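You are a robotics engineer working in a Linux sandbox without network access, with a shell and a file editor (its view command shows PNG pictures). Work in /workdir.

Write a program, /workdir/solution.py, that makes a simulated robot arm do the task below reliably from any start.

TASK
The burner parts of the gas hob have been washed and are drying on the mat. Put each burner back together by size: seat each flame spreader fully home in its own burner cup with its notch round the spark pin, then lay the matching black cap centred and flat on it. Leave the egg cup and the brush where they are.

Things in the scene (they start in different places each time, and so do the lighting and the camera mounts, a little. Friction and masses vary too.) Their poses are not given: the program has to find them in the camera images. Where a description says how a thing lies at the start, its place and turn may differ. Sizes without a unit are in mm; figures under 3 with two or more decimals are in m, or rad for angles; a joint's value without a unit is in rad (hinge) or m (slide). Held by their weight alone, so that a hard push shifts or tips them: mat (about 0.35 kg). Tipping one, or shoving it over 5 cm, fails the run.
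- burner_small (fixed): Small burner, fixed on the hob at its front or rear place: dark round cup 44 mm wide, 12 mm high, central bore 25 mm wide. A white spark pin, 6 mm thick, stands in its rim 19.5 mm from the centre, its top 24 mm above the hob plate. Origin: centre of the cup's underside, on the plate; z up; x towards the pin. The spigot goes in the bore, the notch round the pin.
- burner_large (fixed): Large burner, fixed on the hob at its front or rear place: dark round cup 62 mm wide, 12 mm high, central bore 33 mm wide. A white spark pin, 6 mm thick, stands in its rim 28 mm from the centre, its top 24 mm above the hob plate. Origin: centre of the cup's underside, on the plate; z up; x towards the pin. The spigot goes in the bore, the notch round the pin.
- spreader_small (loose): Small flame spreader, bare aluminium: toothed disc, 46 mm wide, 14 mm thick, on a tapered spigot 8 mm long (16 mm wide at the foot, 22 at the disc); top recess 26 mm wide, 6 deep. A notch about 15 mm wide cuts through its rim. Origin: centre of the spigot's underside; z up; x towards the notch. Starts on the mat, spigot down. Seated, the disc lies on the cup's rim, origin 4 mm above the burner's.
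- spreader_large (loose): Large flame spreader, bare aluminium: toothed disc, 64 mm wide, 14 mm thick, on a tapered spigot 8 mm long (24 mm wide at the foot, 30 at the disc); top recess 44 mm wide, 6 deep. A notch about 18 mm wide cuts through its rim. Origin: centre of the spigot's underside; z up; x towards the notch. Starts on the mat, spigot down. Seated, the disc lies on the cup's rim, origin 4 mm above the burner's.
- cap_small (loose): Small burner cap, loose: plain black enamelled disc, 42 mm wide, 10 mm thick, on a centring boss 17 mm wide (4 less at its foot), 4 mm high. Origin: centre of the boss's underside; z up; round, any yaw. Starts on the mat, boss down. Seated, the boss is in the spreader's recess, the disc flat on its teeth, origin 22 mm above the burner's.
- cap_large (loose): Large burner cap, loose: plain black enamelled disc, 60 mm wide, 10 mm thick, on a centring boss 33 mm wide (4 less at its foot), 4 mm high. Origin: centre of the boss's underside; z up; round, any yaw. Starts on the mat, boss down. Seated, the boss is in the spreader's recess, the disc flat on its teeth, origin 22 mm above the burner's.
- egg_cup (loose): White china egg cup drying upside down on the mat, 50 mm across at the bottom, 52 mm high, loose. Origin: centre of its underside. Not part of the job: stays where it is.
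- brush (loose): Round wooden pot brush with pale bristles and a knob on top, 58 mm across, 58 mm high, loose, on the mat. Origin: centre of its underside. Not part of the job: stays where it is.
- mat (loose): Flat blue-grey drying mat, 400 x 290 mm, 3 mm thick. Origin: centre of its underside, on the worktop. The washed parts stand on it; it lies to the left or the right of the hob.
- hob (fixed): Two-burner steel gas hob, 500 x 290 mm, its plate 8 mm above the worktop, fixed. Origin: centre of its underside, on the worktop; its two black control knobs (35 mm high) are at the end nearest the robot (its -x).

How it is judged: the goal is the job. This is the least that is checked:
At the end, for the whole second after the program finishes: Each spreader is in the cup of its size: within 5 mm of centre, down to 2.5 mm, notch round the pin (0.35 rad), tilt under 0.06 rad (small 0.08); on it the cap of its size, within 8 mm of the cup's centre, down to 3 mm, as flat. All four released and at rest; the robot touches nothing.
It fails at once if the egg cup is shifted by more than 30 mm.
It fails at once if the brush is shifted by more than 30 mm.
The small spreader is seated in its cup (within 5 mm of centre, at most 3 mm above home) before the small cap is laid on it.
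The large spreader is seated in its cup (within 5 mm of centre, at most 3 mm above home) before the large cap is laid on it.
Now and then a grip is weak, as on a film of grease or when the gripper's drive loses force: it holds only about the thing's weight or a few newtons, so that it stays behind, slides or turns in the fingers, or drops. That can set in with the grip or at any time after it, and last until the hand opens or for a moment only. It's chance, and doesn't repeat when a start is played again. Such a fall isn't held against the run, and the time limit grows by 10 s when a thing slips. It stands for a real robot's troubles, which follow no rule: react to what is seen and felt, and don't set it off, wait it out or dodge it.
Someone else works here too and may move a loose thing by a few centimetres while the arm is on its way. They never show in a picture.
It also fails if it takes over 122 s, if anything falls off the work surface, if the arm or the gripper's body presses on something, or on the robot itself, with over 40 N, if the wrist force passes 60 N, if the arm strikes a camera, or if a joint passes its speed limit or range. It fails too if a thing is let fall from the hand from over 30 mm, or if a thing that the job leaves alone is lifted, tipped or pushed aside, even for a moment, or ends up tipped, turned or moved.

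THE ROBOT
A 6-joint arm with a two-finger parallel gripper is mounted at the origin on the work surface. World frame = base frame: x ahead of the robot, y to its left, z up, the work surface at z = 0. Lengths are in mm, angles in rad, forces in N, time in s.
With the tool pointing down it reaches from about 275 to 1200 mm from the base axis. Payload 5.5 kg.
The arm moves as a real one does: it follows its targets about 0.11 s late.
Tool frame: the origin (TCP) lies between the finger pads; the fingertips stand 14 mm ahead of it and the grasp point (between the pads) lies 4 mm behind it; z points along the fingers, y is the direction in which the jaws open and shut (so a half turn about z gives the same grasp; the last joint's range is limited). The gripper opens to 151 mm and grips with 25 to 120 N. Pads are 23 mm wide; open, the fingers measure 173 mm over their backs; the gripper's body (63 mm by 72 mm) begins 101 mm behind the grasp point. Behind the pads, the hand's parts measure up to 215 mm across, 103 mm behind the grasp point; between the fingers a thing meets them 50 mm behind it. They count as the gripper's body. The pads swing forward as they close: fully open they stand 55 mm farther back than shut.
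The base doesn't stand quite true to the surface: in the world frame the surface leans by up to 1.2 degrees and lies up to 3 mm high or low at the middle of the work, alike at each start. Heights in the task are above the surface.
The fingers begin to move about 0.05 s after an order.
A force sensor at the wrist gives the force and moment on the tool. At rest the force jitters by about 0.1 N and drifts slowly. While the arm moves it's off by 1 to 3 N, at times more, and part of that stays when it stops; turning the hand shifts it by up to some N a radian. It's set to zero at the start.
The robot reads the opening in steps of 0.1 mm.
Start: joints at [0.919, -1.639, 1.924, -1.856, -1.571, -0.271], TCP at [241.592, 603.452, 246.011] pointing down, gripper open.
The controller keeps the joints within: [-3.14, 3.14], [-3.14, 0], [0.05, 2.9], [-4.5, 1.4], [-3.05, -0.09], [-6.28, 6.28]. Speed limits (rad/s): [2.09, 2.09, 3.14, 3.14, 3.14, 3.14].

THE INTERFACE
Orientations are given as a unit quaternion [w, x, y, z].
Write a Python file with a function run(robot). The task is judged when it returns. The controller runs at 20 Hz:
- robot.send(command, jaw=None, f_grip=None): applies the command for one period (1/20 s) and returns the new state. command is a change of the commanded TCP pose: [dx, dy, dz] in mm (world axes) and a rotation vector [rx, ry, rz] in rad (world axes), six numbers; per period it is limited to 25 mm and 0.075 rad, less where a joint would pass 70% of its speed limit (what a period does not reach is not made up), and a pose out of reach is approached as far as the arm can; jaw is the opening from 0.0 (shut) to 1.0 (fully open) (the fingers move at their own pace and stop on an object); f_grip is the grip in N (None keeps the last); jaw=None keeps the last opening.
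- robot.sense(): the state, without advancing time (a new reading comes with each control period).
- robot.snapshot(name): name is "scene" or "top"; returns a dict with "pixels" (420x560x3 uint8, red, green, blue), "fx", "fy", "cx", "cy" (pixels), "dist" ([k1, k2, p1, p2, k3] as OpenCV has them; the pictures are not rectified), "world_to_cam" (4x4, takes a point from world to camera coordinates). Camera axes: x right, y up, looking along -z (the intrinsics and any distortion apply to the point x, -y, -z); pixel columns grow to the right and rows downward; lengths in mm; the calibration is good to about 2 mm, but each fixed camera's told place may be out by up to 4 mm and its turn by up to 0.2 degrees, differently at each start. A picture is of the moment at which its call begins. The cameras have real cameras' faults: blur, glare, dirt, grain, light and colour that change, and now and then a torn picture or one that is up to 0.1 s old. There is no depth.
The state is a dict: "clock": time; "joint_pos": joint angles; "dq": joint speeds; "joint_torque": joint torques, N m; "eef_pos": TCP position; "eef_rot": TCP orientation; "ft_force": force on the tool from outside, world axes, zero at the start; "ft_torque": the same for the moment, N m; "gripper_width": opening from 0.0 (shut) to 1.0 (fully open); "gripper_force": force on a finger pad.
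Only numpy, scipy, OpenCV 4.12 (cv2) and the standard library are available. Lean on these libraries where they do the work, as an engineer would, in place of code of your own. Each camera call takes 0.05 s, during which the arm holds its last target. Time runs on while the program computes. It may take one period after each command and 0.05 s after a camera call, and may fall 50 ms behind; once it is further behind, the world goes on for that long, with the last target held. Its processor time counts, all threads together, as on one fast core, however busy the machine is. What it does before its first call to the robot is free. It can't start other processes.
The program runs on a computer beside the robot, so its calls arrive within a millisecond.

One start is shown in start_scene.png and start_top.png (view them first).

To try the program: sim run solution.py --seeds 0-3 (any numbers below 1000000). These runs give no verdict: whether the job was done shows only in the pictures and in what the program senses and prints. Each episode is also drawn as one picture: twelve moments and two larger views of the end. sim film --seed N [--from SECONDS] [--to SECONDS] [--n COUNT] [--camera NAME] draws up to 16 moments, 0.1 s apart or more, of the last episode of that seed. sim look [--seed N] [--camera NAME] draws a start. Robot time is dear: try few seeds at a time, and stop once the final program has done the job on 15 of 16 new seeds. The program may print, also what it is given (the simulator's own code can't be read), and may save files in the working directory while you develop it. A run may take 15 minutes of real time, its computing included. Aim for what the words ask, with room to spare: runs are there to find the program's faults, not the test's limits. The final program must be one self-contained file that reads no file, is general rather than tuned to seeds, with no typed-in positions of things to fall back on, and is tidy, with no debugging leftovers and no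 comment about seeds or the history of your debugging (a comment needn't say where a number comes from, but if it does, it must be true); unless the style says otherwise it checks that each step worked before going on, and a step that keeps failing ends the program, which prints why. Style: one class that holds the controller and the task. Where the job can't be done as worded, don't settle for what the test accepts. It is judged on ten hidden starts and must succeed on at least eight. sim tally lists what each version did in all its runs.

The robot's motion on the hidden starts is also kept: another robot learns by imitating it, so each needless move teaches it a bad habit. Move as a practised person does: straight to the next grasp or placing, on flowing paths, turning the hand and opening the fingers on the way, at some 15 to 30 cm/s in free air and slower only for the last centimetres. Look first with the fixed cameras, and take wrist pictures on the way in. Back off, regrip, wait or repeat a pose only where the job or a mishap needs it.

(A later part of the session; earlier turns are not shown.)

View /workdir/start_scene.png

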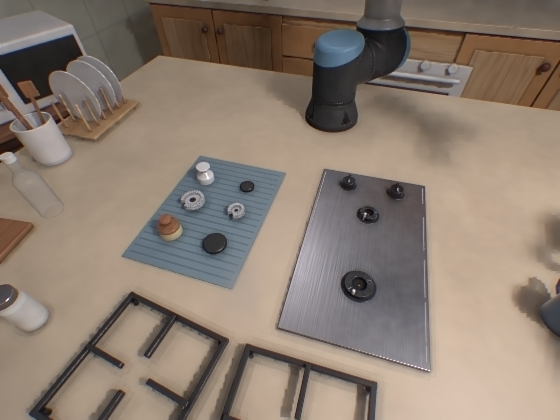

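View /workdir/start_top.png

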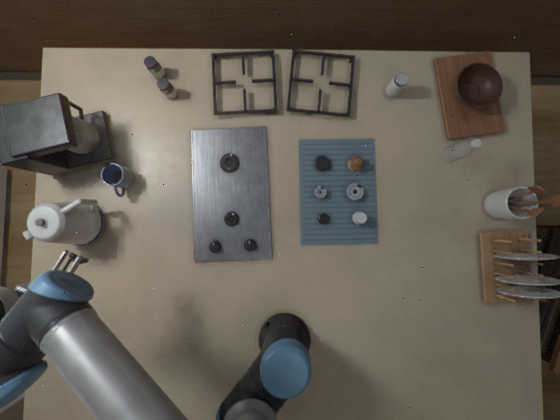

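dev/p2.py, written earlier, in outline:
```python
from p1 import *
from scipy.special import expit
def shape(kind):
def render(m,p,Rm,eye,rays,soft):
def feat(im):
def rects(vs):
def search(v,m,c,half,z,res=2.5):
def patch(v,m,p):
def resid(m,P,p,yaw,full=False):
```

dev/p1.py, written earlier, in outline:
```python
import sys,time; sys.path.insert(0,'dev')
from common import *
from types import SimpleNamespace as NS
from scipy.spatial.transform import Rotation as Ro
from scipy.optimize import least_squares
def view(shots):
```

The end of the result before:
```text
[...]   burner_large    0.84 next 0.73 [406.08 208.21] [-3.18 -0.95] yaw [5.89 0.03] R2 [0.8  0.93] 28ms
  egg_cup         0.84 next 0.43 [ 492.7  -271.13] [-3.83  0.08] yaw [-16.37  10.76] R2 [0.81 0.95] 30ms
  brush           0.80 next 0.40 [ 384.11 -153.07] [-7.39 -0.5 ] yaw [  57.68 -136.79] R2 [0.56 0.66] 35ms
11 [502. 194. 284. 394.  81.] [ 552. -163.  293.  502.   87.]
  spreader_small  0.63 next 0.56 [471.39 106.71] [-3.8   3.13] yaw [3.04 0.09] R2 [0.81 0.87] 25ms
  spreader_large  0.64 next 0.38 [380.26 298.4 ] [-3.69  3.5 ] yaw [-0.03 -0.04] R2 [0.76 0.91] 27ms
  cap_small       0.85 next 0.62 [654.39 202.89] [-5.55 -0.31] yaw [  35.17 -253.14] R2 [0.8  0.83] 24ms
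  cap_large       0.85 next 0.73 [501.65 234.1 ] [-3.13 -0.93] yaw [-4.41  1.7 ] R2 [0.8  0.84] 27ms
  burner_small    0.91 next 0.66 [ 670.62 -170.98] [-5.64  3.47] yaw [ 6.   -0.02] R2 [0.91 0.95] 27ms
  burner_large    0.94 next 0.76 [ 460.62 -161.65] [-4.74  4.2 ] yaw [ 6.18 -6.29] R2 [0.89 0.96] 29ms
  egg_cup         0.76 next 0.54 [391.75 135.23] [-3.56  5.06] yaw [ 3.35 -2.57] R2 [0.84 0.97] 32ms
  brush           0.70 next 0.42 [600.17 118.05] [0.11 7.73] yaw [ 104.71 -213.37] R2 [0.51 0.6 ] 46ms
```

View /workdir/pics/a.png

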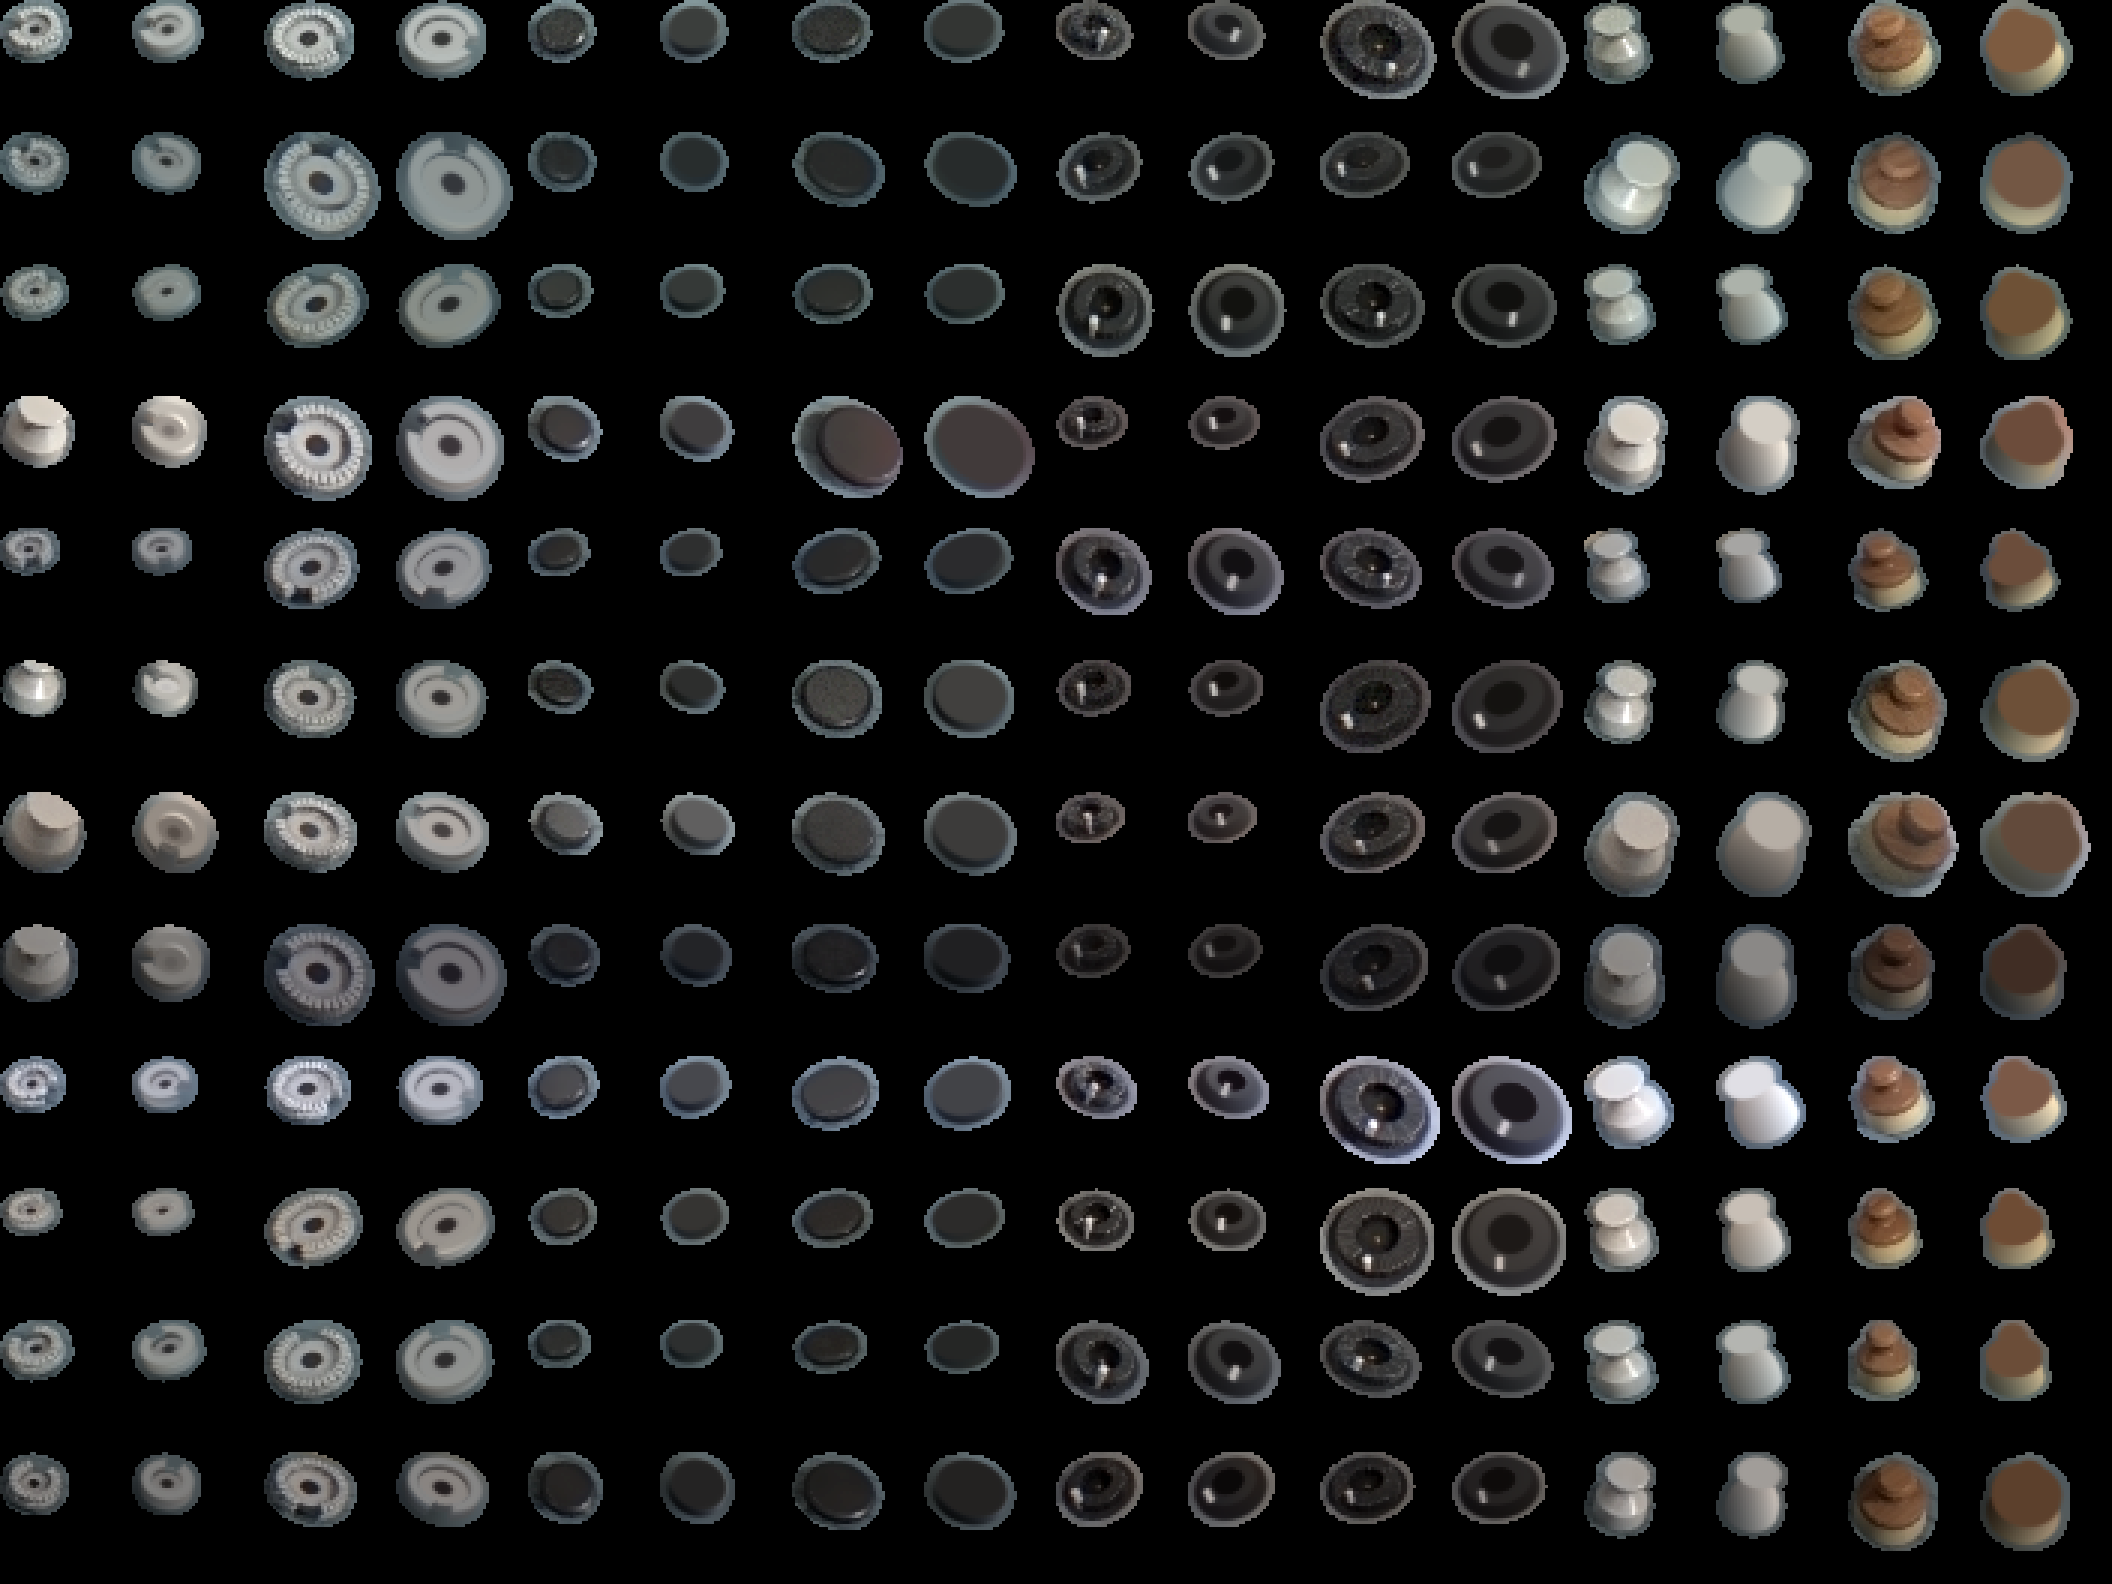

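```bash
cd /workdir; cat > dev/v4.py <<'E'
from p2 import *
F=pickle.load(open('data/fits.pkl','rb')); rows=[]
V={s:[view(load(s)[n]) for n in ('scene','top')] for s in range(12)}
for cam in (0,1):
  row=[]
  for kind,z in (('spreader_small',25),('spreader_large',25),('burner_small',20),('burner_large',20)):
    A=[]
    for s in range(12):
        if kind=='spreader_small' and s in (3,5,6,7): continue
        p,_,_=F[s,kind][cam]; yaw=F[s,kind][0][1]
        g=np.arange(-45,45.1,.2); X,Y=np.meshgrid(g,g); c,si=np.cos(yaw),np.sin(yaw)
        uv=proj(V[s][cam].c,np.stack([p[0]+c*X-si*Y,p[1]+si*X+c*Y,X*0+z],-1)).astype(np.float32)
        a=cv2.remap(V[s][cam].im,uv,None,cv2.INTER_CUBIC); A.append(a/a.mean()*110)
    a=np.clip(np.mean(A,0),0,255).astype(np.uint8)[...,::-1].copy(); a[25::50,25::50]=(0,0,255);a[26::50,25::50]=(0,0,255);a[25::50,26::50]=(0,0,255); row.append(a)
  rows.append(np.hstack(row))
cv2.imwrite('pics/a.png',np.vstack(rows))
E
python3 dev/v4.py
```

View /workdir/pics/a.png

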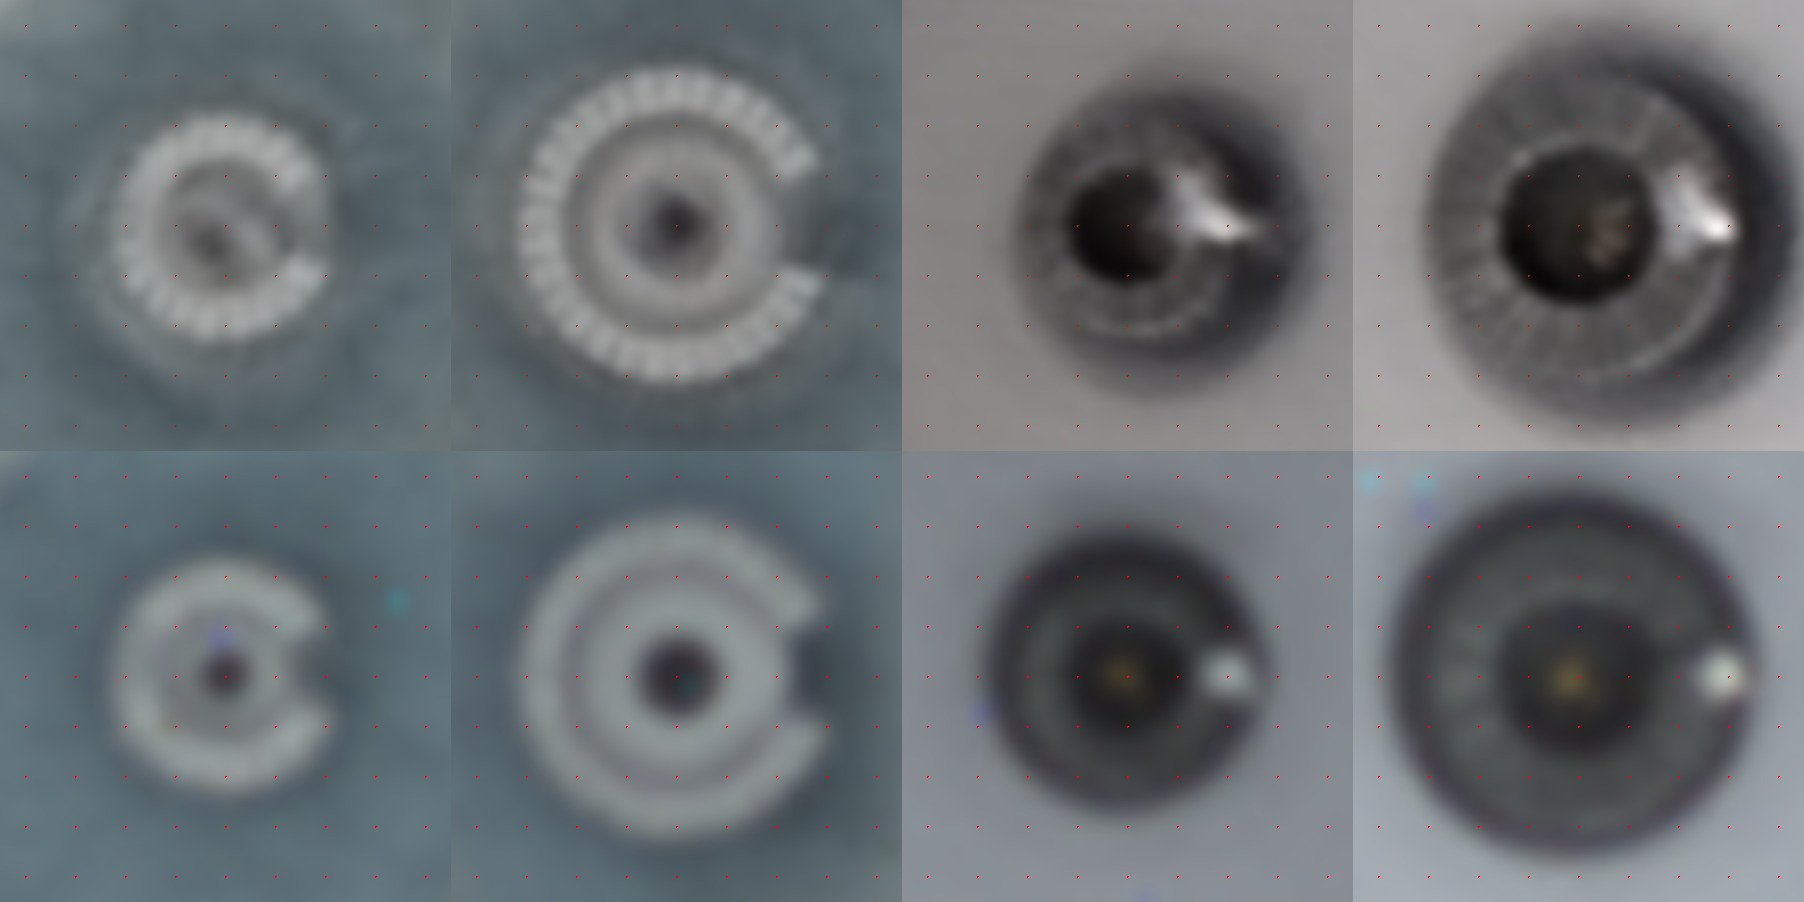

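```bash
cd /workdir; cat > dev/p3.py <<'E'
from p1 import *
import p2
from scipy.special import expit
from multiprocessing import Pool
D=dict(hole_s=5.,hole_l=8.,na_s=.42,na_l=.35,nx=0.,sk=6.,skh=4.,cham=1.,pinr=3.,soft0=.33,soft1=.4,blur=0.,cw=1.,order=2,margin=4.,rob=0,gap=0,pw=.5,aniso=0)
def shape(kind):
    big=kind.endswith('large'); k='l' if big else 's'; notch=None
    if kind.startswith('spreader'):
        R,r=(32,22) if big else (23,13)
        L=[(22,R,r,0,0,1)]+[(z,R,r,0,1,1) for z in (20,18,16.1)]+[(16,D['hole_'+k],-9,0,3,0),(16,r+1,-9,0,2,1)]+[(z,R,-9,0,4,1) for z in (16,13.3,10.7,8)]
        notch=(D['na_'+k],r+D['nx'])
    elif kind.startswith('cap'):
        R=30 if big else 21
        L=[(14,R-D['cham'],-9,0,0,0)]+[(z,R,-9,0,1,0) for z in (14-D['cham'],10,7,4)]
    elif kind.startswith('burner'):
        R,r,px=(31,16.5,28) if big else (22,12.5,19.5)
        L=[(z,D['pinr'],-9,px,0,0) for z in (24,22,20,18,16,14,12.1)]+[(12,R,r,0,1,0),(12,r+1,-9,0,2,0)]+[(z,R,-9,0,3,0) for z in (9,6)]+[(D['skh'],R+D['sk'],-9,0,3,0),(0,R+D['sk'],-9,0,3,0)]
    L=np.array(L,np.float32)
    return NS(L=L,notch=notch,lab=(L[:,4:5]==np.arange(L[:,4].max()+1)).astype(np.float32),top=L[0][0] if not kind.startswith('burner') else 12,R=max(l[1] for l in L),round=kind.startswith('cap'))
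def render(m,p,Rm,eye,rays,soft):
    o=((eye-p)@Rm).astype(np.float32); d=rays@Rm.astype(np.float32)
    z,ro,ri,cx,lab,nt=m.L.T[:,:,None]
    k=(z-o[2])/d[:,2]; x=o[0]+k*d[:,0]-cx; y=o[1]+k*d[:,1]; r=np.sqrt(x*x+y*y)
    sd=np.minimum(ro-r,r-ri)
    if m.notch:
        a,xin=m.notch
        sd=np.minimum(sd,np.maximum(np.abs(y)*float(np.cos(a))-x*float(np.sin(a)),xin-r)+50*(1-nt))
    c=np.maximum.accumulate(expit(sd/np.float32(soft)),0); c[1:]-=c[:-1].copy()
    return c.T@m.lab
def patch(v,m,p,cam):
    c=p+[0,0,m.top*.7]; uv=proj(v.c,c); mm=((c-v.eye)@v.R[2])/v.K[0,0]; n=int((m.R+m.top*.6+12)/mm*1.3)
    u=np.mgrid[-n:n+1,-n:n+1].reshape(2,-1).T+np.round(uv).astype(int)
    rays=np.c_[cv2.undistortPoints(u[:,None].astype(float),v.K,v.dist)[:,0],np.ones(len(u))]@v.R; rays=rays.astype(np.float32)
    near=render(NS(**dict(vars(m),notch=None)),p,np.eye(3),v.eye,rays,2.).sum(1)>expit(-(D['margin']+mm)/2)
    u=u[near]; rays=rays[near]; w=(u-uv)/(m.R/mm); a=np.arctan2(w[:,1],w[:,0])
    im=cv2.GaussianBlur(v.im,None,D['blur']) if D['blur'] else v.im
    I=(im[u[:,1],u[:,0]]+8)**D['pw']; I=np.c_[I.mean(1),(I[:,2]-I[:,0])*D['cw']]
    return NS(u=u,rays=rays,I=I,w=w,soft=mm*D['soft%d'%cam],bg=np.stack([a*0+1]+[f(k*a) for k in range(1,D['order']+1) for f in (np.sin,np.cos)],1),eye=v.eye,W=np.ones((len(u),1)))
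def resid(m,P,p,yaw,full=False):
    s=render(m,p,Ro.from_rotvec([0,0,yaw]).as_matrix(),P.eye,P.rays,P.soft); b=1-s.sum(1,keepdims=True)
    B=np.c_[s,s[:,-1:]*P.w,s[:,1:2]*P.w,b*P.bg]*P.W
    f=B@np.linalg.solve(B.T@B+1e-3*np.eye(B.shape[1]),B.T@(P.I*P.W))
    return f if full else (P.I*P.W-f).ravel()
def fit(v,m,p,yaw,cam):
    for it in range(2):
        P=patch(v,m,p,cam)
        if D['rob'] and it:
            e=np.linalg.norm(resid(m,P,p,yaw).reshape(-1,2),axis=1); P.W=(1/np.sqrt(1+(e/(D['rob']*np.median(e)))**2))[:,None]
        n=2 if m.round else 3
        r=least_squares(lambda q:resid(m,P,p+[q[0]-10,q[1]-10,0],yaw+(q[-1]-10)/20*(n-2)),[10.]*n,diff_step=.01,max_nfev=8,xtol=3e-3,method='trf')
        p=p+[r.x[0]-10,r.x[1]-10,0]; yaw+=(r.x[-1]-10)/20*(n-2)
    return p,yaw,2*r.cost/np.sum((P.W*(P.I-P.I.mean(0)))**2),P
V={s:[view(load(s)[n][:3]) for n in ('scene','top')] for s in range(12)}
F=pickle.load(open('data/fits.pkl','rb'))
K=p2.KINDS[:6]
def init():
    I={}
    for s in range(12):
        for k in K: I[s,k]=[(F[s,k][c][0],F[s,k][0][1] if 'cap' not in k else 0) for c in (0,1)]
        if s in (3,5,6,7):
            c=np.array(p2.rects(V[s])[0][0]); maps=[p2.search(v,p2.shape(K[0]),c,190,3) for v in V[s]]
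            sc=sum(cv2.dilate(x[0],np.ones((3,3))) for x in maps)/2; _,lo,res=maps[0]; xy=lo+res*np.stack(np.indices(sc.shape),-1)
            for k in p2.KINDS[1:]: sc[np.linalg.norm(xy-F[s,k][0][0][:2],axis=-1)<45]=0
            i=np.unravel_index(sc.argmax(),sc.shape); R=[p2.fit(v,p2.shape(K[0]),np.r_[xy[i],3]) for v in V[s]]; I[s,K[0]]=[(r[0],R[0][1]) for r in R]; print(s,sc[i],R[0][:3],R[1][:3])
    return I
I=init(); D0=dict(D)
def ev(ch):
    D.update(D0); D.update(ch); E=[];Y=[];Q=[]
    for s in range(12):
        R=[[fit(V[s][c],shape(k),*I[s,k][c],c) for c in (0,1)] for k in K]
        d=np.array([r[1][0][:2]-r[0][0][:2] for r in R]); X=np.array([[1,(r[0][0][0]-500)/300,r[0][0][1]/300] for r in R])
        E.append(d-X@np.linalg.solve(X.T@X+np.diag([0,.3,.3]),X.T@d)); Y.append([r[1][1]-r[0][1] for r in R]); Q.append([[r[0][2],r[1][2]] for r in R])
    E=np.array(E);Y=np.array(Y)[:,[0,1,4,5]];Q=np.array(Q).mean(0).reshape(3,2,2).mean(1)
    return '%-45s pos %s bx %s yaw %s max %s res %s'%(ch,np.sqrt((E**2).sum(2).mean(0)).round(2),E[...,0].mean(0).round(1),np.sqrt((Y**2).mean(0)).round(3),np.abs(Y).max(0).round(2),Q.ravel().round(3))
if __name__=='__main__':
    np.set_printoptions(linewidth=250,suppress=True)
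    for r in Pool(4).map(ev,eval(sys.argv[1])): print(r)
E
export OMP_NUM_THREADS=1; python3 dev/p3.py "[{},dict(soft0=.2),dict(soft0=.25,soft1=.3),dict(blur=.6),dict(cw=2),dict(cw=3),dict(order=4),dict(order=4,margin=7),dict(order=6,margin=7),dict(margin=7),dict(rob=2),dict(pw=1),dict(pw=.2),dict(cham=2),dict(cham=3),dict(skh=2),dict(skh=6),dict(sk=5),dict(na_s=.5,na_l=.4),dict(nx=1.5),dict(hole_s=4,hole_l=7),dict(hole_s=6,hole_l=9),dict(pinr=2.3)]"
```

```text
3 0.34073213 (array([691.00858615,  43.02726236,   3.        ]), np.float64(3.9713938796545136), np.float64(0.675657761902536)) (array([695.18063508,  43.69693505,   3.        ]), np.float64(-0.15333219589131528), np.float64(0.5197624621638522))
5 0.4552882 (array([612.37497894,  -7.42547994,   3.        ]), np.float64(-0.14387945228260213), np.float64(0.7099615483463189)) (array([612.49434116, -11.07637866,   3.        ]), np.float64(3.012709457789061), np.float64(0.8727054974775601))
6 0.51523507 (array([445.05827402, 137.39116288,   3.        ]), np.float64(5.756644665393621), np.float64(0.8012188233391725)) (array([446.07527897, 137.89683715,   3.        ]), np.float64(5.805468914021927), np.float64(0.870739134449918))
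7 0.42014608 (array([366.7297695 , 254.58727136,   3.        ]), np.float64(3.4326754657459473), np.float64(0.846051425251797)) (array([366.81047927, 250.71830861,   3.        ]), np.float64(2.730420166407552), np.float64(0.8898028032924522))
{}                                            pos [2.55 1.23 1.44 2.32 0.71 1.07] bx [ 0.9 -0.1  0.4 -1.  -0.2 -0.2] yaw [0.157 0.064 0.044 0.03 ] max [0.41 0.11 0.09 0.05] res [0.202 0.172 0.182 0.131 0.152 0.096]
{'soft0': 0.2}                                pos [2.34 1.24 1.47 2.32 0.73 0.99] bx [ 0.9 -0.   0.4 -1.  -0.1 -0.1] yaw [0.161 0.059 0.045 0.031] max [0.41 0.11 0.09 0.05] res [0.204 0.172 0.2   0.131 0.158 0.096]
{'soft0': 0.25, 'soft1': 0.3}                 pos [2.47 1.26 1.42 2.25 0.65 1.  ] bx [ 1.1  0.1  0.2 -1.1 -0.1 -0.1] yaw [0.161 0.053 0.034 0.029] max [0.45 0.11 0.07 0.05] res [0.201 0.172 0.192 0.141 0.154 0.099]
{'blur': 0.6}                                 pos [2.61 1.25 1.47 2.36 0.76 1.09] bx [ 1.2  0.3 -0.  -1.3 -0.2 -0. ] yaw [0.207 0.053 0.047 0.03 ] max [0.47 0.09 0.09 0.05] res [0.142 0.112 0.127 0.086 0.11  0.055]
{'cw': 2}                                     pos [2.67 1.19 1.24 2.   0.71 1.07] bx [ 1.1  0.   0.  -1.  -0.1 -0. ] yaw [0.117 0.048 0.047 0.034] max [0.24 0.09 0.11 0.06] res [0.199 0.226 0.189 0.166 0.172 0.178]
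{'cw': 3}                                     pos [2.76 1.36 1.35 2.14 0.82 1.15] bx [ 1.3  0.3 -0.4 -1.1 -0.2  0.1] yaw [0.108 0.047 0.053 0.041] max [0.2  0.08 0.14 0.08] res [0.196 0.264 0.186 0.185 0.2   0.267]
{'order': 4}                                  pos [2.32 1.23 1.48 2.22 0.67 0.98] bx [ 0.9 -0.   0.3 -0.9 -0.1 -0.1] yaw [0.131 0.067 0.043 0.03 ] max [0.31 0.12 0.08 0.05] res [0.187 0.157 0.171 0.118 0.149 0.093]
{'order': 4, 'margin': 7}                     pos [2.36 1.   1.31 2.13 0.64 0.97] bx [ 1.1  0.1  0.2 -1.1 -0.1 -0.1] yaw [0.135 0.081 0.039 0.031] max [0.33 0.17 0.07 0.05] res [0.193 0.167 0.147 0.106 0.128 0.078]
{'order': 6, 'margin': 7}                     pos [2.51 1.01 1.33 2.17 0.63 1.01] bx [ 1.2  0.1  0.1 -1.1 -0.1 -0.1] yaw [0.161 0.082 0.039 0.031] max [0.47 0.18 0.07 0.05] res [0.188 0.162 0.145 0.103 0.128 0.077]
{'margin': 7}                                 pos [2.56 1.   1.23 2.19 0.66 1.02] bx [ 1.   0.1  0.3 -1.1 -0.1 -0.1] yaw [0.141 0.081 0.04  0.031] max [0.4  0.18 0.08 0.05] res [0.21  0.181 0.158 0.117 0.131 0.081]
{'rob': 2}                                    pos [2.28 1.19 1.28 2.23 0.71 1.03] bx [ 0.9  0.1  0.3 -1.  -0.1 -0.1] yaw [0.157 0.064 0.039 0.03 ] max [0.39 0.12 0.07 0.05] res [0.122 0.11  0.084 0.075 0.073 0.055]
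{'pw': 1}                                     pos [2.83 1.2  1.34 2.34 0.65 1.18] bx [ 1.1  0.   0.3 -1.1 -0.1 -0.2] yaw [0.124 0.064 0.04  0.033] max [0.33 0.11 0.06 0.06] res [0.21  0.174 0.167 0.127 0.136 0.082]
{'pw': 0.2}                                   pos [2.44 1.26 1.46 2.3  0.77 0.99] bx [ 0.8 -0.1  0.5 -0.9 -0.2 -0.1] yaw [0.16  0.062 0.053 0.031] max [0.42 0.12 0.11 0.05] res [0.2   0.177 0.196 0.136 0.173 0.109]
{'cham': 2}                                   pos [2.47 1.25 1.32 2.19 0.69 1.01] bx [ 0.7 -0.3  0.5 -0.7 -0.2 -0.2] yaw [0.157 0.064 0.044 0.03 ] max [0.41 0.11 0.09 0.05] res [0.202 0.172 0.164 0.123 0.152 0.096]
{'cham': 3}                                   pos [2.4  1.2  1.18 2.06 0.65 0.96] bx [ 0.6 -0.3  0.5 -0.5 -0.2 -0.2] yaw [0.157 0.064 0.044 0.03 ] max [0.41 0.11 0.09 0.05] res [0.202 0.172 0.157 0.119 0.152 0.096]
{'skh': 2}                                    pos [2.55 1.23 1.44 2.31 0.67 1.05] bx [ 0.9 -0.1  0.4 -1.  -0.2 -0.1] yaw [0.157 0.064 0.038 0.027] max [0.41 0.11 0.08 0.05] res [0.202 0.172 0.182 0.131 0.153 0.097]
{'skh': 6}                                    pos [2.56 1.23 1.44 2.32 0.74 1.09] bx [ 0.9 -0.1  0.4 -1.  -0.2 -0.2] yaw [0.157 0.064 0.052 0.035] max [0.41 0.11 0.11 0.06] res [0.202 0.172 0.182 0.131 0.156 0.096]
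{'sk': 5}                                     pos [2.57 1.24 1.44 2.32 0.75 1.1 ] bx [ 1.  -0.   0.4 -1.  -0.2 -0.2] yaw [0.157 0.064 0.045 0.032] max [0.41 0.11 0.09 0.06] res [0.202 0.172 0.182 0.131 0.173 0.106]
{'na_s': 0.5, 'na_l': 0.4}                    pos [2.77 1.22 1.44 2.37 0.71 1.16] bx [ 1.  -0.   0.4 -1.  -0.2 -0.2] yaw [0.165 0.044 0.044 0.03 ] max [0.48 0.1  0.09 0.05] res [0.203 0.176 0.182 0.131 0.152 0.096]
{'nx': 1.5}                                   pos [2.51 1.14 1.47 2.32 0.73 1.05] bx [ 0.9 -0.   0.4 -1.  -0.2 -0.2] yaw [0.144 0.078 0.044 0.03 ] max [0.31 0.15 0.09 0.05] res [0.206 0.176 0.182 0.131 0.152 0.096]
{'hole_s': 4, 'hole_l': 7}                    pos [2.56 1.24 1.43 2.32 0.72 1.07] bx [ 0.9 -0.   0.4 -1.  -0.1 -0.2] yaw [0.158 0.06  0.044 0.03 ] max [0.41 0.1  0.09 0.05] res [0.207 0.169 0.182 0.131 0.152 0.096]
{'hole_s': 6, 'hole_l': 9}                    pos [2.56 1.25 1.44 2.31 0.71 1.07] bx [ 0.9 -0.1  0.4 -1.  -0.2 -0.2] yaw [0.159 0.066 0.044 0.03 ] max [0.4  0.12 0.09 0.05] res [0.213 0.181 0.182 0.131 0.152 0.096]
{'pinr': 2.3}                                 pos [2.55 1.23 1.44 2.32 0.72 1.05] bx [ 0.9 -0.1  0.4 -1.  -0.2 -0.2] yaw [0.157 0.064 0.045 0.031] max [0.41 0.11 0.1  0.05] res [0.202 0.172 0.182 0.131 0.157 0.096]
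```

```bash
cd /workdir; cat > dev/v5.py <<'E'
from p1 import *
import p2
F=pickle.load(open('data/fits.pkl','rb')); rows=[]
V={s:[view(load(s)[n][:3]) for n in ('scene','top')] for s in range(12)}
SS={3:(362,200),5:(487,295),6:(445,137),7:(367,254)}
for kind,z,R in (('cap_large',17,30),('spreader_small',25,23)):
 for cam in (0,1):
  row=[]
  for s in range(12):
        p=F[s,kind][cam][0]
        if R==23 and s in SS: p=SS[s]
        a=plan(V[s][cam],np.array(p[:2])-45,np.array(p[:2])+44.99,z,.3); a=np.clip(a/np.median(a)*110,0,255).astype(np.uint8)[:300,:300,::-1].copy()
        for t in np.arange(0,6.28,.2): cv2.circle(a,(int(150+R/.3*np.cos(t)),int(150+R/.3*np.sin(t))),1,(0,0,255))
        row.append(a)
  rows.append(row)
cv2.imwrite('pics/a.png',np.vstack([np.hstack(rows[k][h*6:h*6+6]) for j in (0,2) for h in (0,1) for k in (j,j+1)]))
E
python3 dev/v5.py
```

View /workdir/pics/a.png

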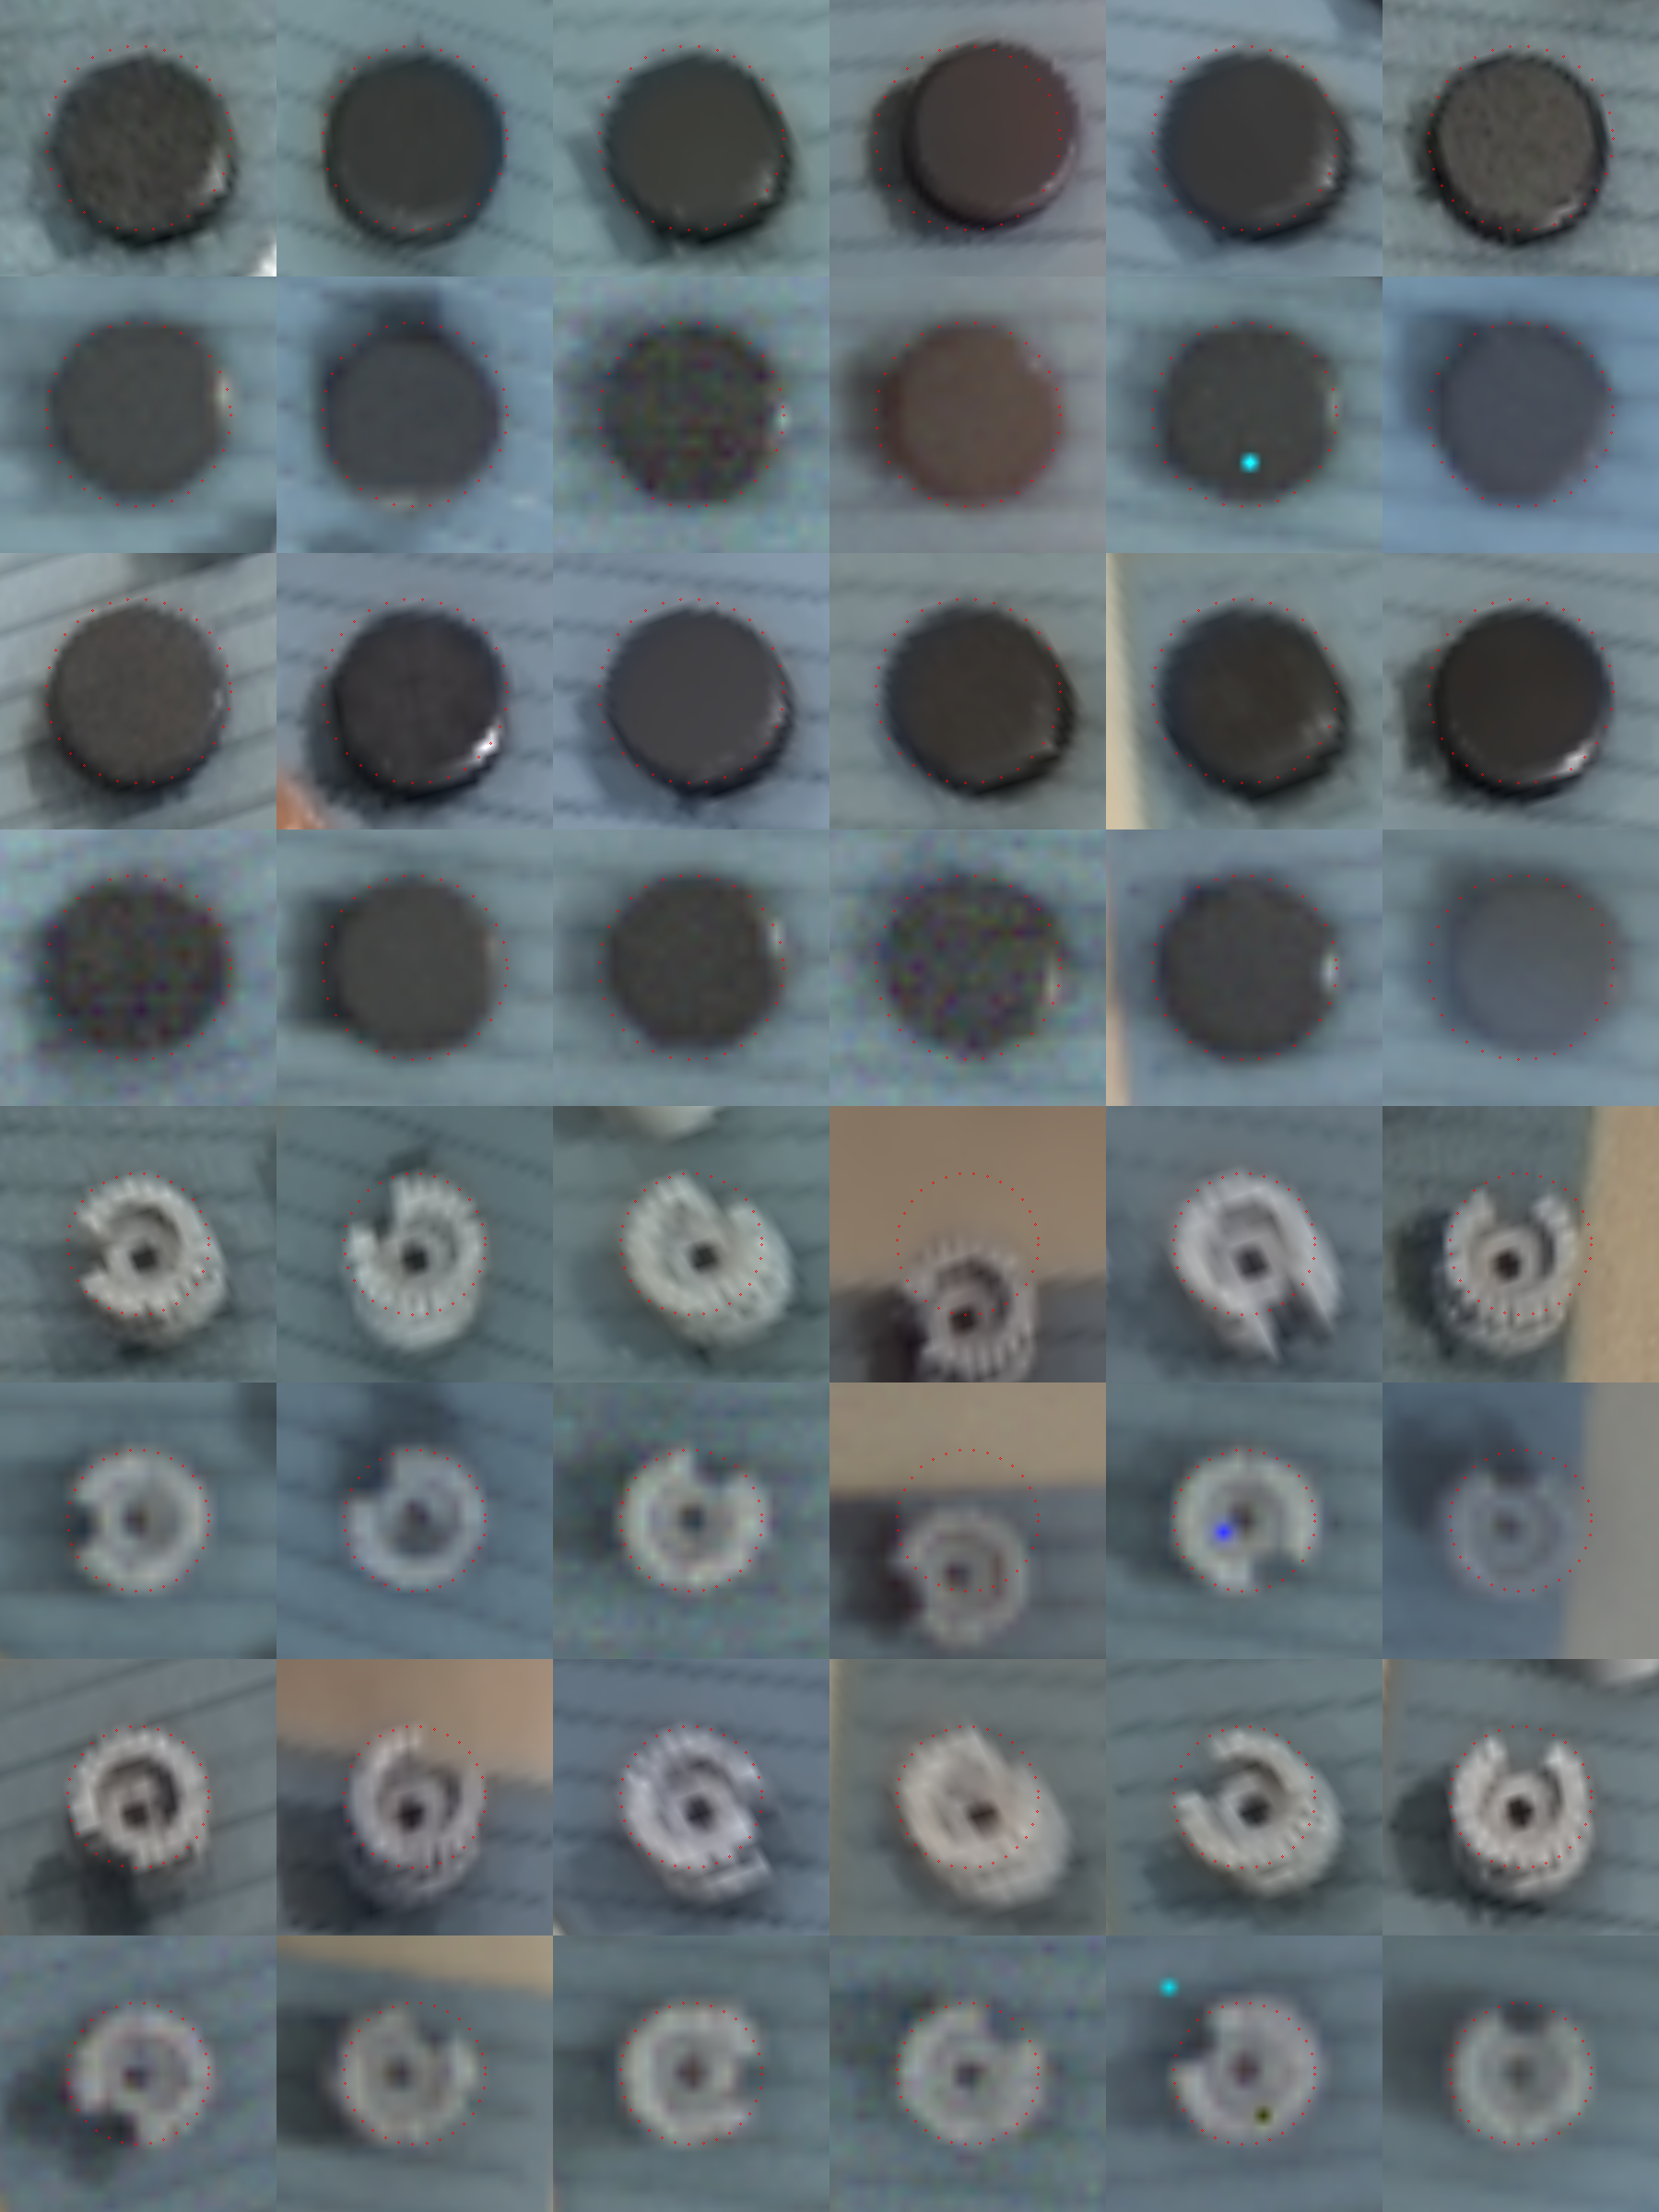

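```bash
cd /workdir; python3 - <<'E'
s=open('dev/p3.py').read()
s=s.replace("L=[(14,R-D['cham'],-9,0,0,0)]+[(z,R,-9,0,1,0) for z in (14-D['cham'],10,7,4)]","c=D['cham'];L=[(14,R-c,-9,0,0,0),(14-.3*c,R-.3*c,-9,0,1,0)]+[(z,R,-9,0,2,0) for z in (14-c,7.5,D['cb'])]")
s=s.replace("cham=1.,","cham=3.,cb=4,lam=.2,").replace("na_s=.42,na_l=.35","na_s=.44,na_l=.38").replace("skh=4.","skh=3.").replace("blur=0.,cw=1.,order=2,margin=4.","blur=.6,cw=1.5,order=2,margin=5.").replace('soft0=.33','soft0=.4').replace('soft1=.4','soft1=.45')
s=s.replace("    return NS(u=u,rays","""    idx=np.full((2*n+2,2*n+2),-1); k=u-np.round(uv).astype(int)+n; idx[k[:,0],k[:,1]]=np.arange(len(u))
    pr=np.vstack([np.c_[np.arange(len(u)),idx[k[:,0]+a_,k[:,1]+b_]] for a_,b_ in ((1,0),(0,1))]); pr=pr[pr[:,1]>=0]
    df=lambda A: np.vstack([A[pr[:,0]]-A[pr[:,1]],D['lam']*A]); I=df(I-I.mean(0))
    return NS(df=df,u=u,rays""").replace("W=np.ones((len(u),1))","W=np.ones((len(I),1))").replace("B=np.c_[s,s[:,-1:]*P.w,s[:,1:2]*P.w,b*P.bg]*P.W","B=P.df(np.c_[s,s[:,-1:]*P.w,s[:,1:2]*P.w,b*P.bg])*P.W")
a=s.index("        if s in (3,5,6,7):"); b=s.index("    return I\n")
s=s[:a]+"""        SS={3:(383,199,5.),5:(487,291,3.1),6:(445,137,5.75),7:(367,253,2.6)}
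        if s in SS: I[s,K[0]]=[(np.r_[SS[s][:2],3.],SS[s][2])]*2
    for s in V:
        v=V[s][1]; md=cv2.medianBlur(v.im,3); bad=np.ptp(v.im-md,axis=2)>40; v.im[bad]=md[bad]
"""+s[b:]
s=s.replace("np.sqrt((E**2).sum(2).mean(0)).round(2),","np.sqrt((E**2).sum(2).mean(0)).round(1),")
open('dev/p3.py','w').write(s)
E
export OMP_NUM_THREADS=1; python3 dev/p3.py "[{},dict(lam=0),dict(lam=.5),dict(lam=5),dict(soft0=.3),dict(soft0=.3,soft1=.35),dict(blur=0,soft0=.25,soft1=.35),dict(blur=.9,soft0=.5,soft1=.55),dict(cw=.7),dict(cw=3),dict(order=4),dict(order=1),dict(margin=8),dict(rob=2),dict(pw=1),dict(pw=.2),dict(cham=2),dict(cham=4),dict(cb=5.5),dict(skh=1.5),dict(skh=5),dict(na_s=.5,na_l=.42),dict(na_s=.39,na_l=.33),dict(nx=1.5),dict(hole_s=4,hole_l=7),dict(pinr=2.3)]"
```

```text
{}                                            pos [0.8 1.  1.1 2.  0.6 0.4] bx [ 0.1 -0.1  0.3 -0.2 -0.2  0. ] yaw [0.115 0.028 0.035 0.031] max [0.34 0.08 0.08 0.06] res [0.33  0.271 0.263 0.224 0.254 0.235]
{'lam': 0}                                    pos [0.8 1.  1.1 2.  0.6 0.4] bx [ 0.1 -0.1  0.3 -0.2 -0.2  0. ] yaw [0.067 0.031 0.035 0.031] max [0.13 0.07 0.08 0.06] res [0.344 0.283 0.279 0.241 0.264 0.252]
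{'lam': 0.5}                                  pos [0.8 1.1 1.1 2.  0.7 0.4] bx [ 0.2 -0.1  0.3 -0.3 -0.2  0.1] yaw [0.121 0.027 0.034 0.031] max [0.36 0.08 0.08 0.05] res [0.275 0.229 0.205 0.171 0.211 0.18 ]
{'lam': 5}                                    pos [1.2 1.  1.  2.  0.8 0.6] bx [ 0.2 -0.   0.3 -0.5 -0.2  0.2] yaw [0.105 0.042 0.048 0.031] max [0.29 0.08 0.09 0.05] res [0.144 0.114 0.084 0.066 0.108 0.066]
{'soft0': 0.3}                                pos [0.8 1.1 1.1 2.  0.6 0.4] bx [ 0.1 -0.1  0.4 -0.2 -0.2 -0. ] yaw [0.109 0.027 0.034 0.032] max [0.31 0.07 0.08 0.06] res [0.348 0.271 0.305 0.224 0.291 0.235]
{'soft0': 0.3, 'soft1': 0.35}                 pos [0.7 1.  1.  1.9 0.6 0.4] bx [ 0.2 -0.1  0.3 -0.2 -0.2  0. ] yaw [0.113 0.028 0.031 0.03 ] max [0.32 0.07 0.07 0.06] res [0.348 0.277 0.305 0.253 0.291 0.265]
{'blur': 0, 'soft0': 0.25, 'soft1': 0.35}     pos [0.7 1.1 1.4 2.2 0.6 0.4] bx [ 0.  -0.2  0.7 -0.2 -0.2 -0. ] yaw [0.052 0.035 0.033 0.032] max [0.08 0.07 0.08 0.06] res [0.46  0.415 0.428 0.417 0.379 0.417]
{'blur': 0.9, 'soft0': 0.5, 'soft1': 0.55}    pos [1.  1.  1.1 1.9 0.7 0.5] bx [ 0.5  0.3 -0.1 -0.7 -0.2  0.2] yaw [0.122 0.02  0.036 0.032] max [0.34 0.04 0.07 0.05] res [0.271 0.208 0.198 0.128 0.214 0.148]
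{'cw': 0.7}                                   pos [0.9 1.1 1.3 2.2 0.7 0.4] bx [ 0.1 -0.1  0.4 -0.3 -0.1  0. ] yaw [0.105 0.031 0.033 0.029] max [0.32 0.08 0.07 0.05] res [0.323 0.222 0.249 0.197 0.241 0.15 ]
{'cw': 3}                                     pos [0.9 0.9 1.  1.8 0.6 0.5] bx [ 0.3  0.   0.2 -0.3 -0.2  0.1] yaw [0.084 0.029 0.048 0.043] max [0.19 0.07 0.13 0.08] res [0.349 0.359 0.3   0.254 0.297 0.419]
{'order': 4}                                  pos [0.8 1.  1.  1.9 0.6 0.4] bx [ 0.2 -0.1  0.3 -0.3 -0.1  0. ] yaw [0.054 0.023 0.034 0.031] max [0.11 0.04 0.08 0.06] res [0.321 0.264 0.251 0.216 0.251 0.233]
{'order': 1}                                  pos [0.9 1.1 1.4 2.2 0.7 0.5] bx [ 0.1 -0.2  0.4 -0.2 -0.2  0. ] yaw [0.067 0.023 0.033 0.032] max [0.15 0.04 0.07 0.06] res [0.338 0.298 0.275 0.245 0.255 0.237]
{'margin': 8}                                 pos [0.8 1.  1.1 1.9 0.6 0.4] bx [ 0.2 -0.1  0.3 -0.3 -0.2  0. ] yaw [0.113 0.029 0.034 0.032] max [0.33 0.08 0.08 0.06] res [0.35  0.303 0.29  0.255 0.256 0.237]
{'rob': 2}                                    pos [0.8 1.1 1.1 2.  0.6 0.4] bx [ 0.1 -0.   0.3 -0.3 -0.2  0. ] yaw [0.09  0.03  0.027 0.03 ] max [0.23 0.08 0.06 0.05] res [0.208 0.183 0.155 0.142 0.125 0.127]
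{'pw': 1}                                     pos [0.8 1.  1.1 2.  0.6 0.4] bx [ 0.2  0.   0.3 -0.4 -0.2  0. ] yaw [0.06  0.021 0.03  0.036] max [0.11 0.03 0.05 0.07] res [0.346 0.278 0.251 0.211 0.217 0.199]
{'pw': 0.2}                                   pos [0.8 1.  1.1 1.9 0.7 0.4] bx [ 0.1 -0.1  0.3 -0.2 -0.1 -0. ] yaw [0.119 0.03  0.043 0.03 ] max [0.35 0.08 0.1  0.06] res [0.326 0.273 0.274 0.236 0.294 0.265]
{'cham': 2}                                   pos [0.9 1.1 1.3 1.9 0.7 0.4] bx [ 0.3  0.1  0.1 -0.4 -0.2  0.1] yaw [0.115 0.028 0.035 0.031] max [0.34 0.08 0.08 0.06] res [0.33  0.271 0.292 0.234 0.254 0.235]
{'cham': 4}                                   pos [0.8 1.  1.1 2.  0.6 0.4] bx [ 0.1 -0.1  0.3 -0.2 -0.1  0. ] yaw [0.115 0.028 0.035 0.031] max [0.34 0.08 0.08 0.06] res [0.33  0.271 0.243 0.22  0.254 0.235]
{'cb': 5.5}                                   pos [0.9 1.1 1.1 2.  0.7 0.4] bx [ 0.4  0.2 -0.  -0.5 -0.2  0.1] yaw [0.115 0.028 0.035 0.031] max [0.34 0.08 0.08 0.06] res [0.33  0.271 0.233 0.224 0.254 0.235]
{'skh': 1.5}                                  pos [0.8 1.  1.1 2.  0.6 0.4] bx [ 0.1 -0.1  0.3 -0.2 -0.2  0. ] yaw [0.115 0.028 0.032 0.029] max [0.34 0.08 0.07 0.05] res [0.33  0.271 0.263 0.224 0.254 0.235]
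{'skh': 5}                                    pos [0.8 1.  1.1 2.  0.7 0.4] bx [ 0.1 -0.1  0.3 -0.2 -0.2  0. ] yaw [0.115 0.028 0.037 0.036] max [0.34 0.08 0.08 0.06] res [0.33  0.271 0.263 0.224 0.265 0.237]
{'na_s': 0.5, 'na_l': 0.42}                   pos [0.8 1.  1.1 2.  0.6 0.4] bx [ 0.1 -0.1  0.3 -0.2 -0.2  0. ] yaw [0.076 0.042 0.035 0.031] max [0.15 0.07 0.08 0.06] res [0.336 0.278 0.263 0.224 0.254 0.235]
{'na_s': 0.39, 'na_l': 0.33}                  pos [0.8 1.1 1.1 2.  0.6 0.4] bx [ 0.1 -0.1  0.3 -0.2 -0.2  0. ] yaw [0.089 0.041 0.035 0.031] max [0.26 0.09 0.08 0.06] res [0.333 0.276 0.263 0.224 0.254 0.235]
{'nx': 1.5}                                   pos [0.8 1.  1.2 1.9 0.6 0.4] bx [ 0.1 -0.   0.3 -0.2 -0.2  0. ] yaw [0.079 0.026 0.035 0.031] max [0.13 0.06 0.08 0.06] res [0.34  0.276 0.263 0.224 0.254 0.235]
{'hole_s': 4, 'hole_l': 7}                    pos [0.8 1.  1.1 2.  0.6 0.4] bx [ 0.2 -0.1  0.3 -0.2 -0.2  0. ] yaw [0.107 0.029 0.035 0.031] max [0.33 0.08 0.08 0.06] res [0.339 0.264 0.263 0.224 0.254 0.235]
{'pinr': 2.3}                                 pos [0.8 1.  1.1 2.  0.7 0.4] bx [ 0.1 -0.1  0.3 -0.2 -0.2  0. ] yaw [0.115 0.028 0.033 0.03 ] max [0.34 0.08 0.09 0.05] res [0.33  0.271 0.263 0.224 0.274 0.239]
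```

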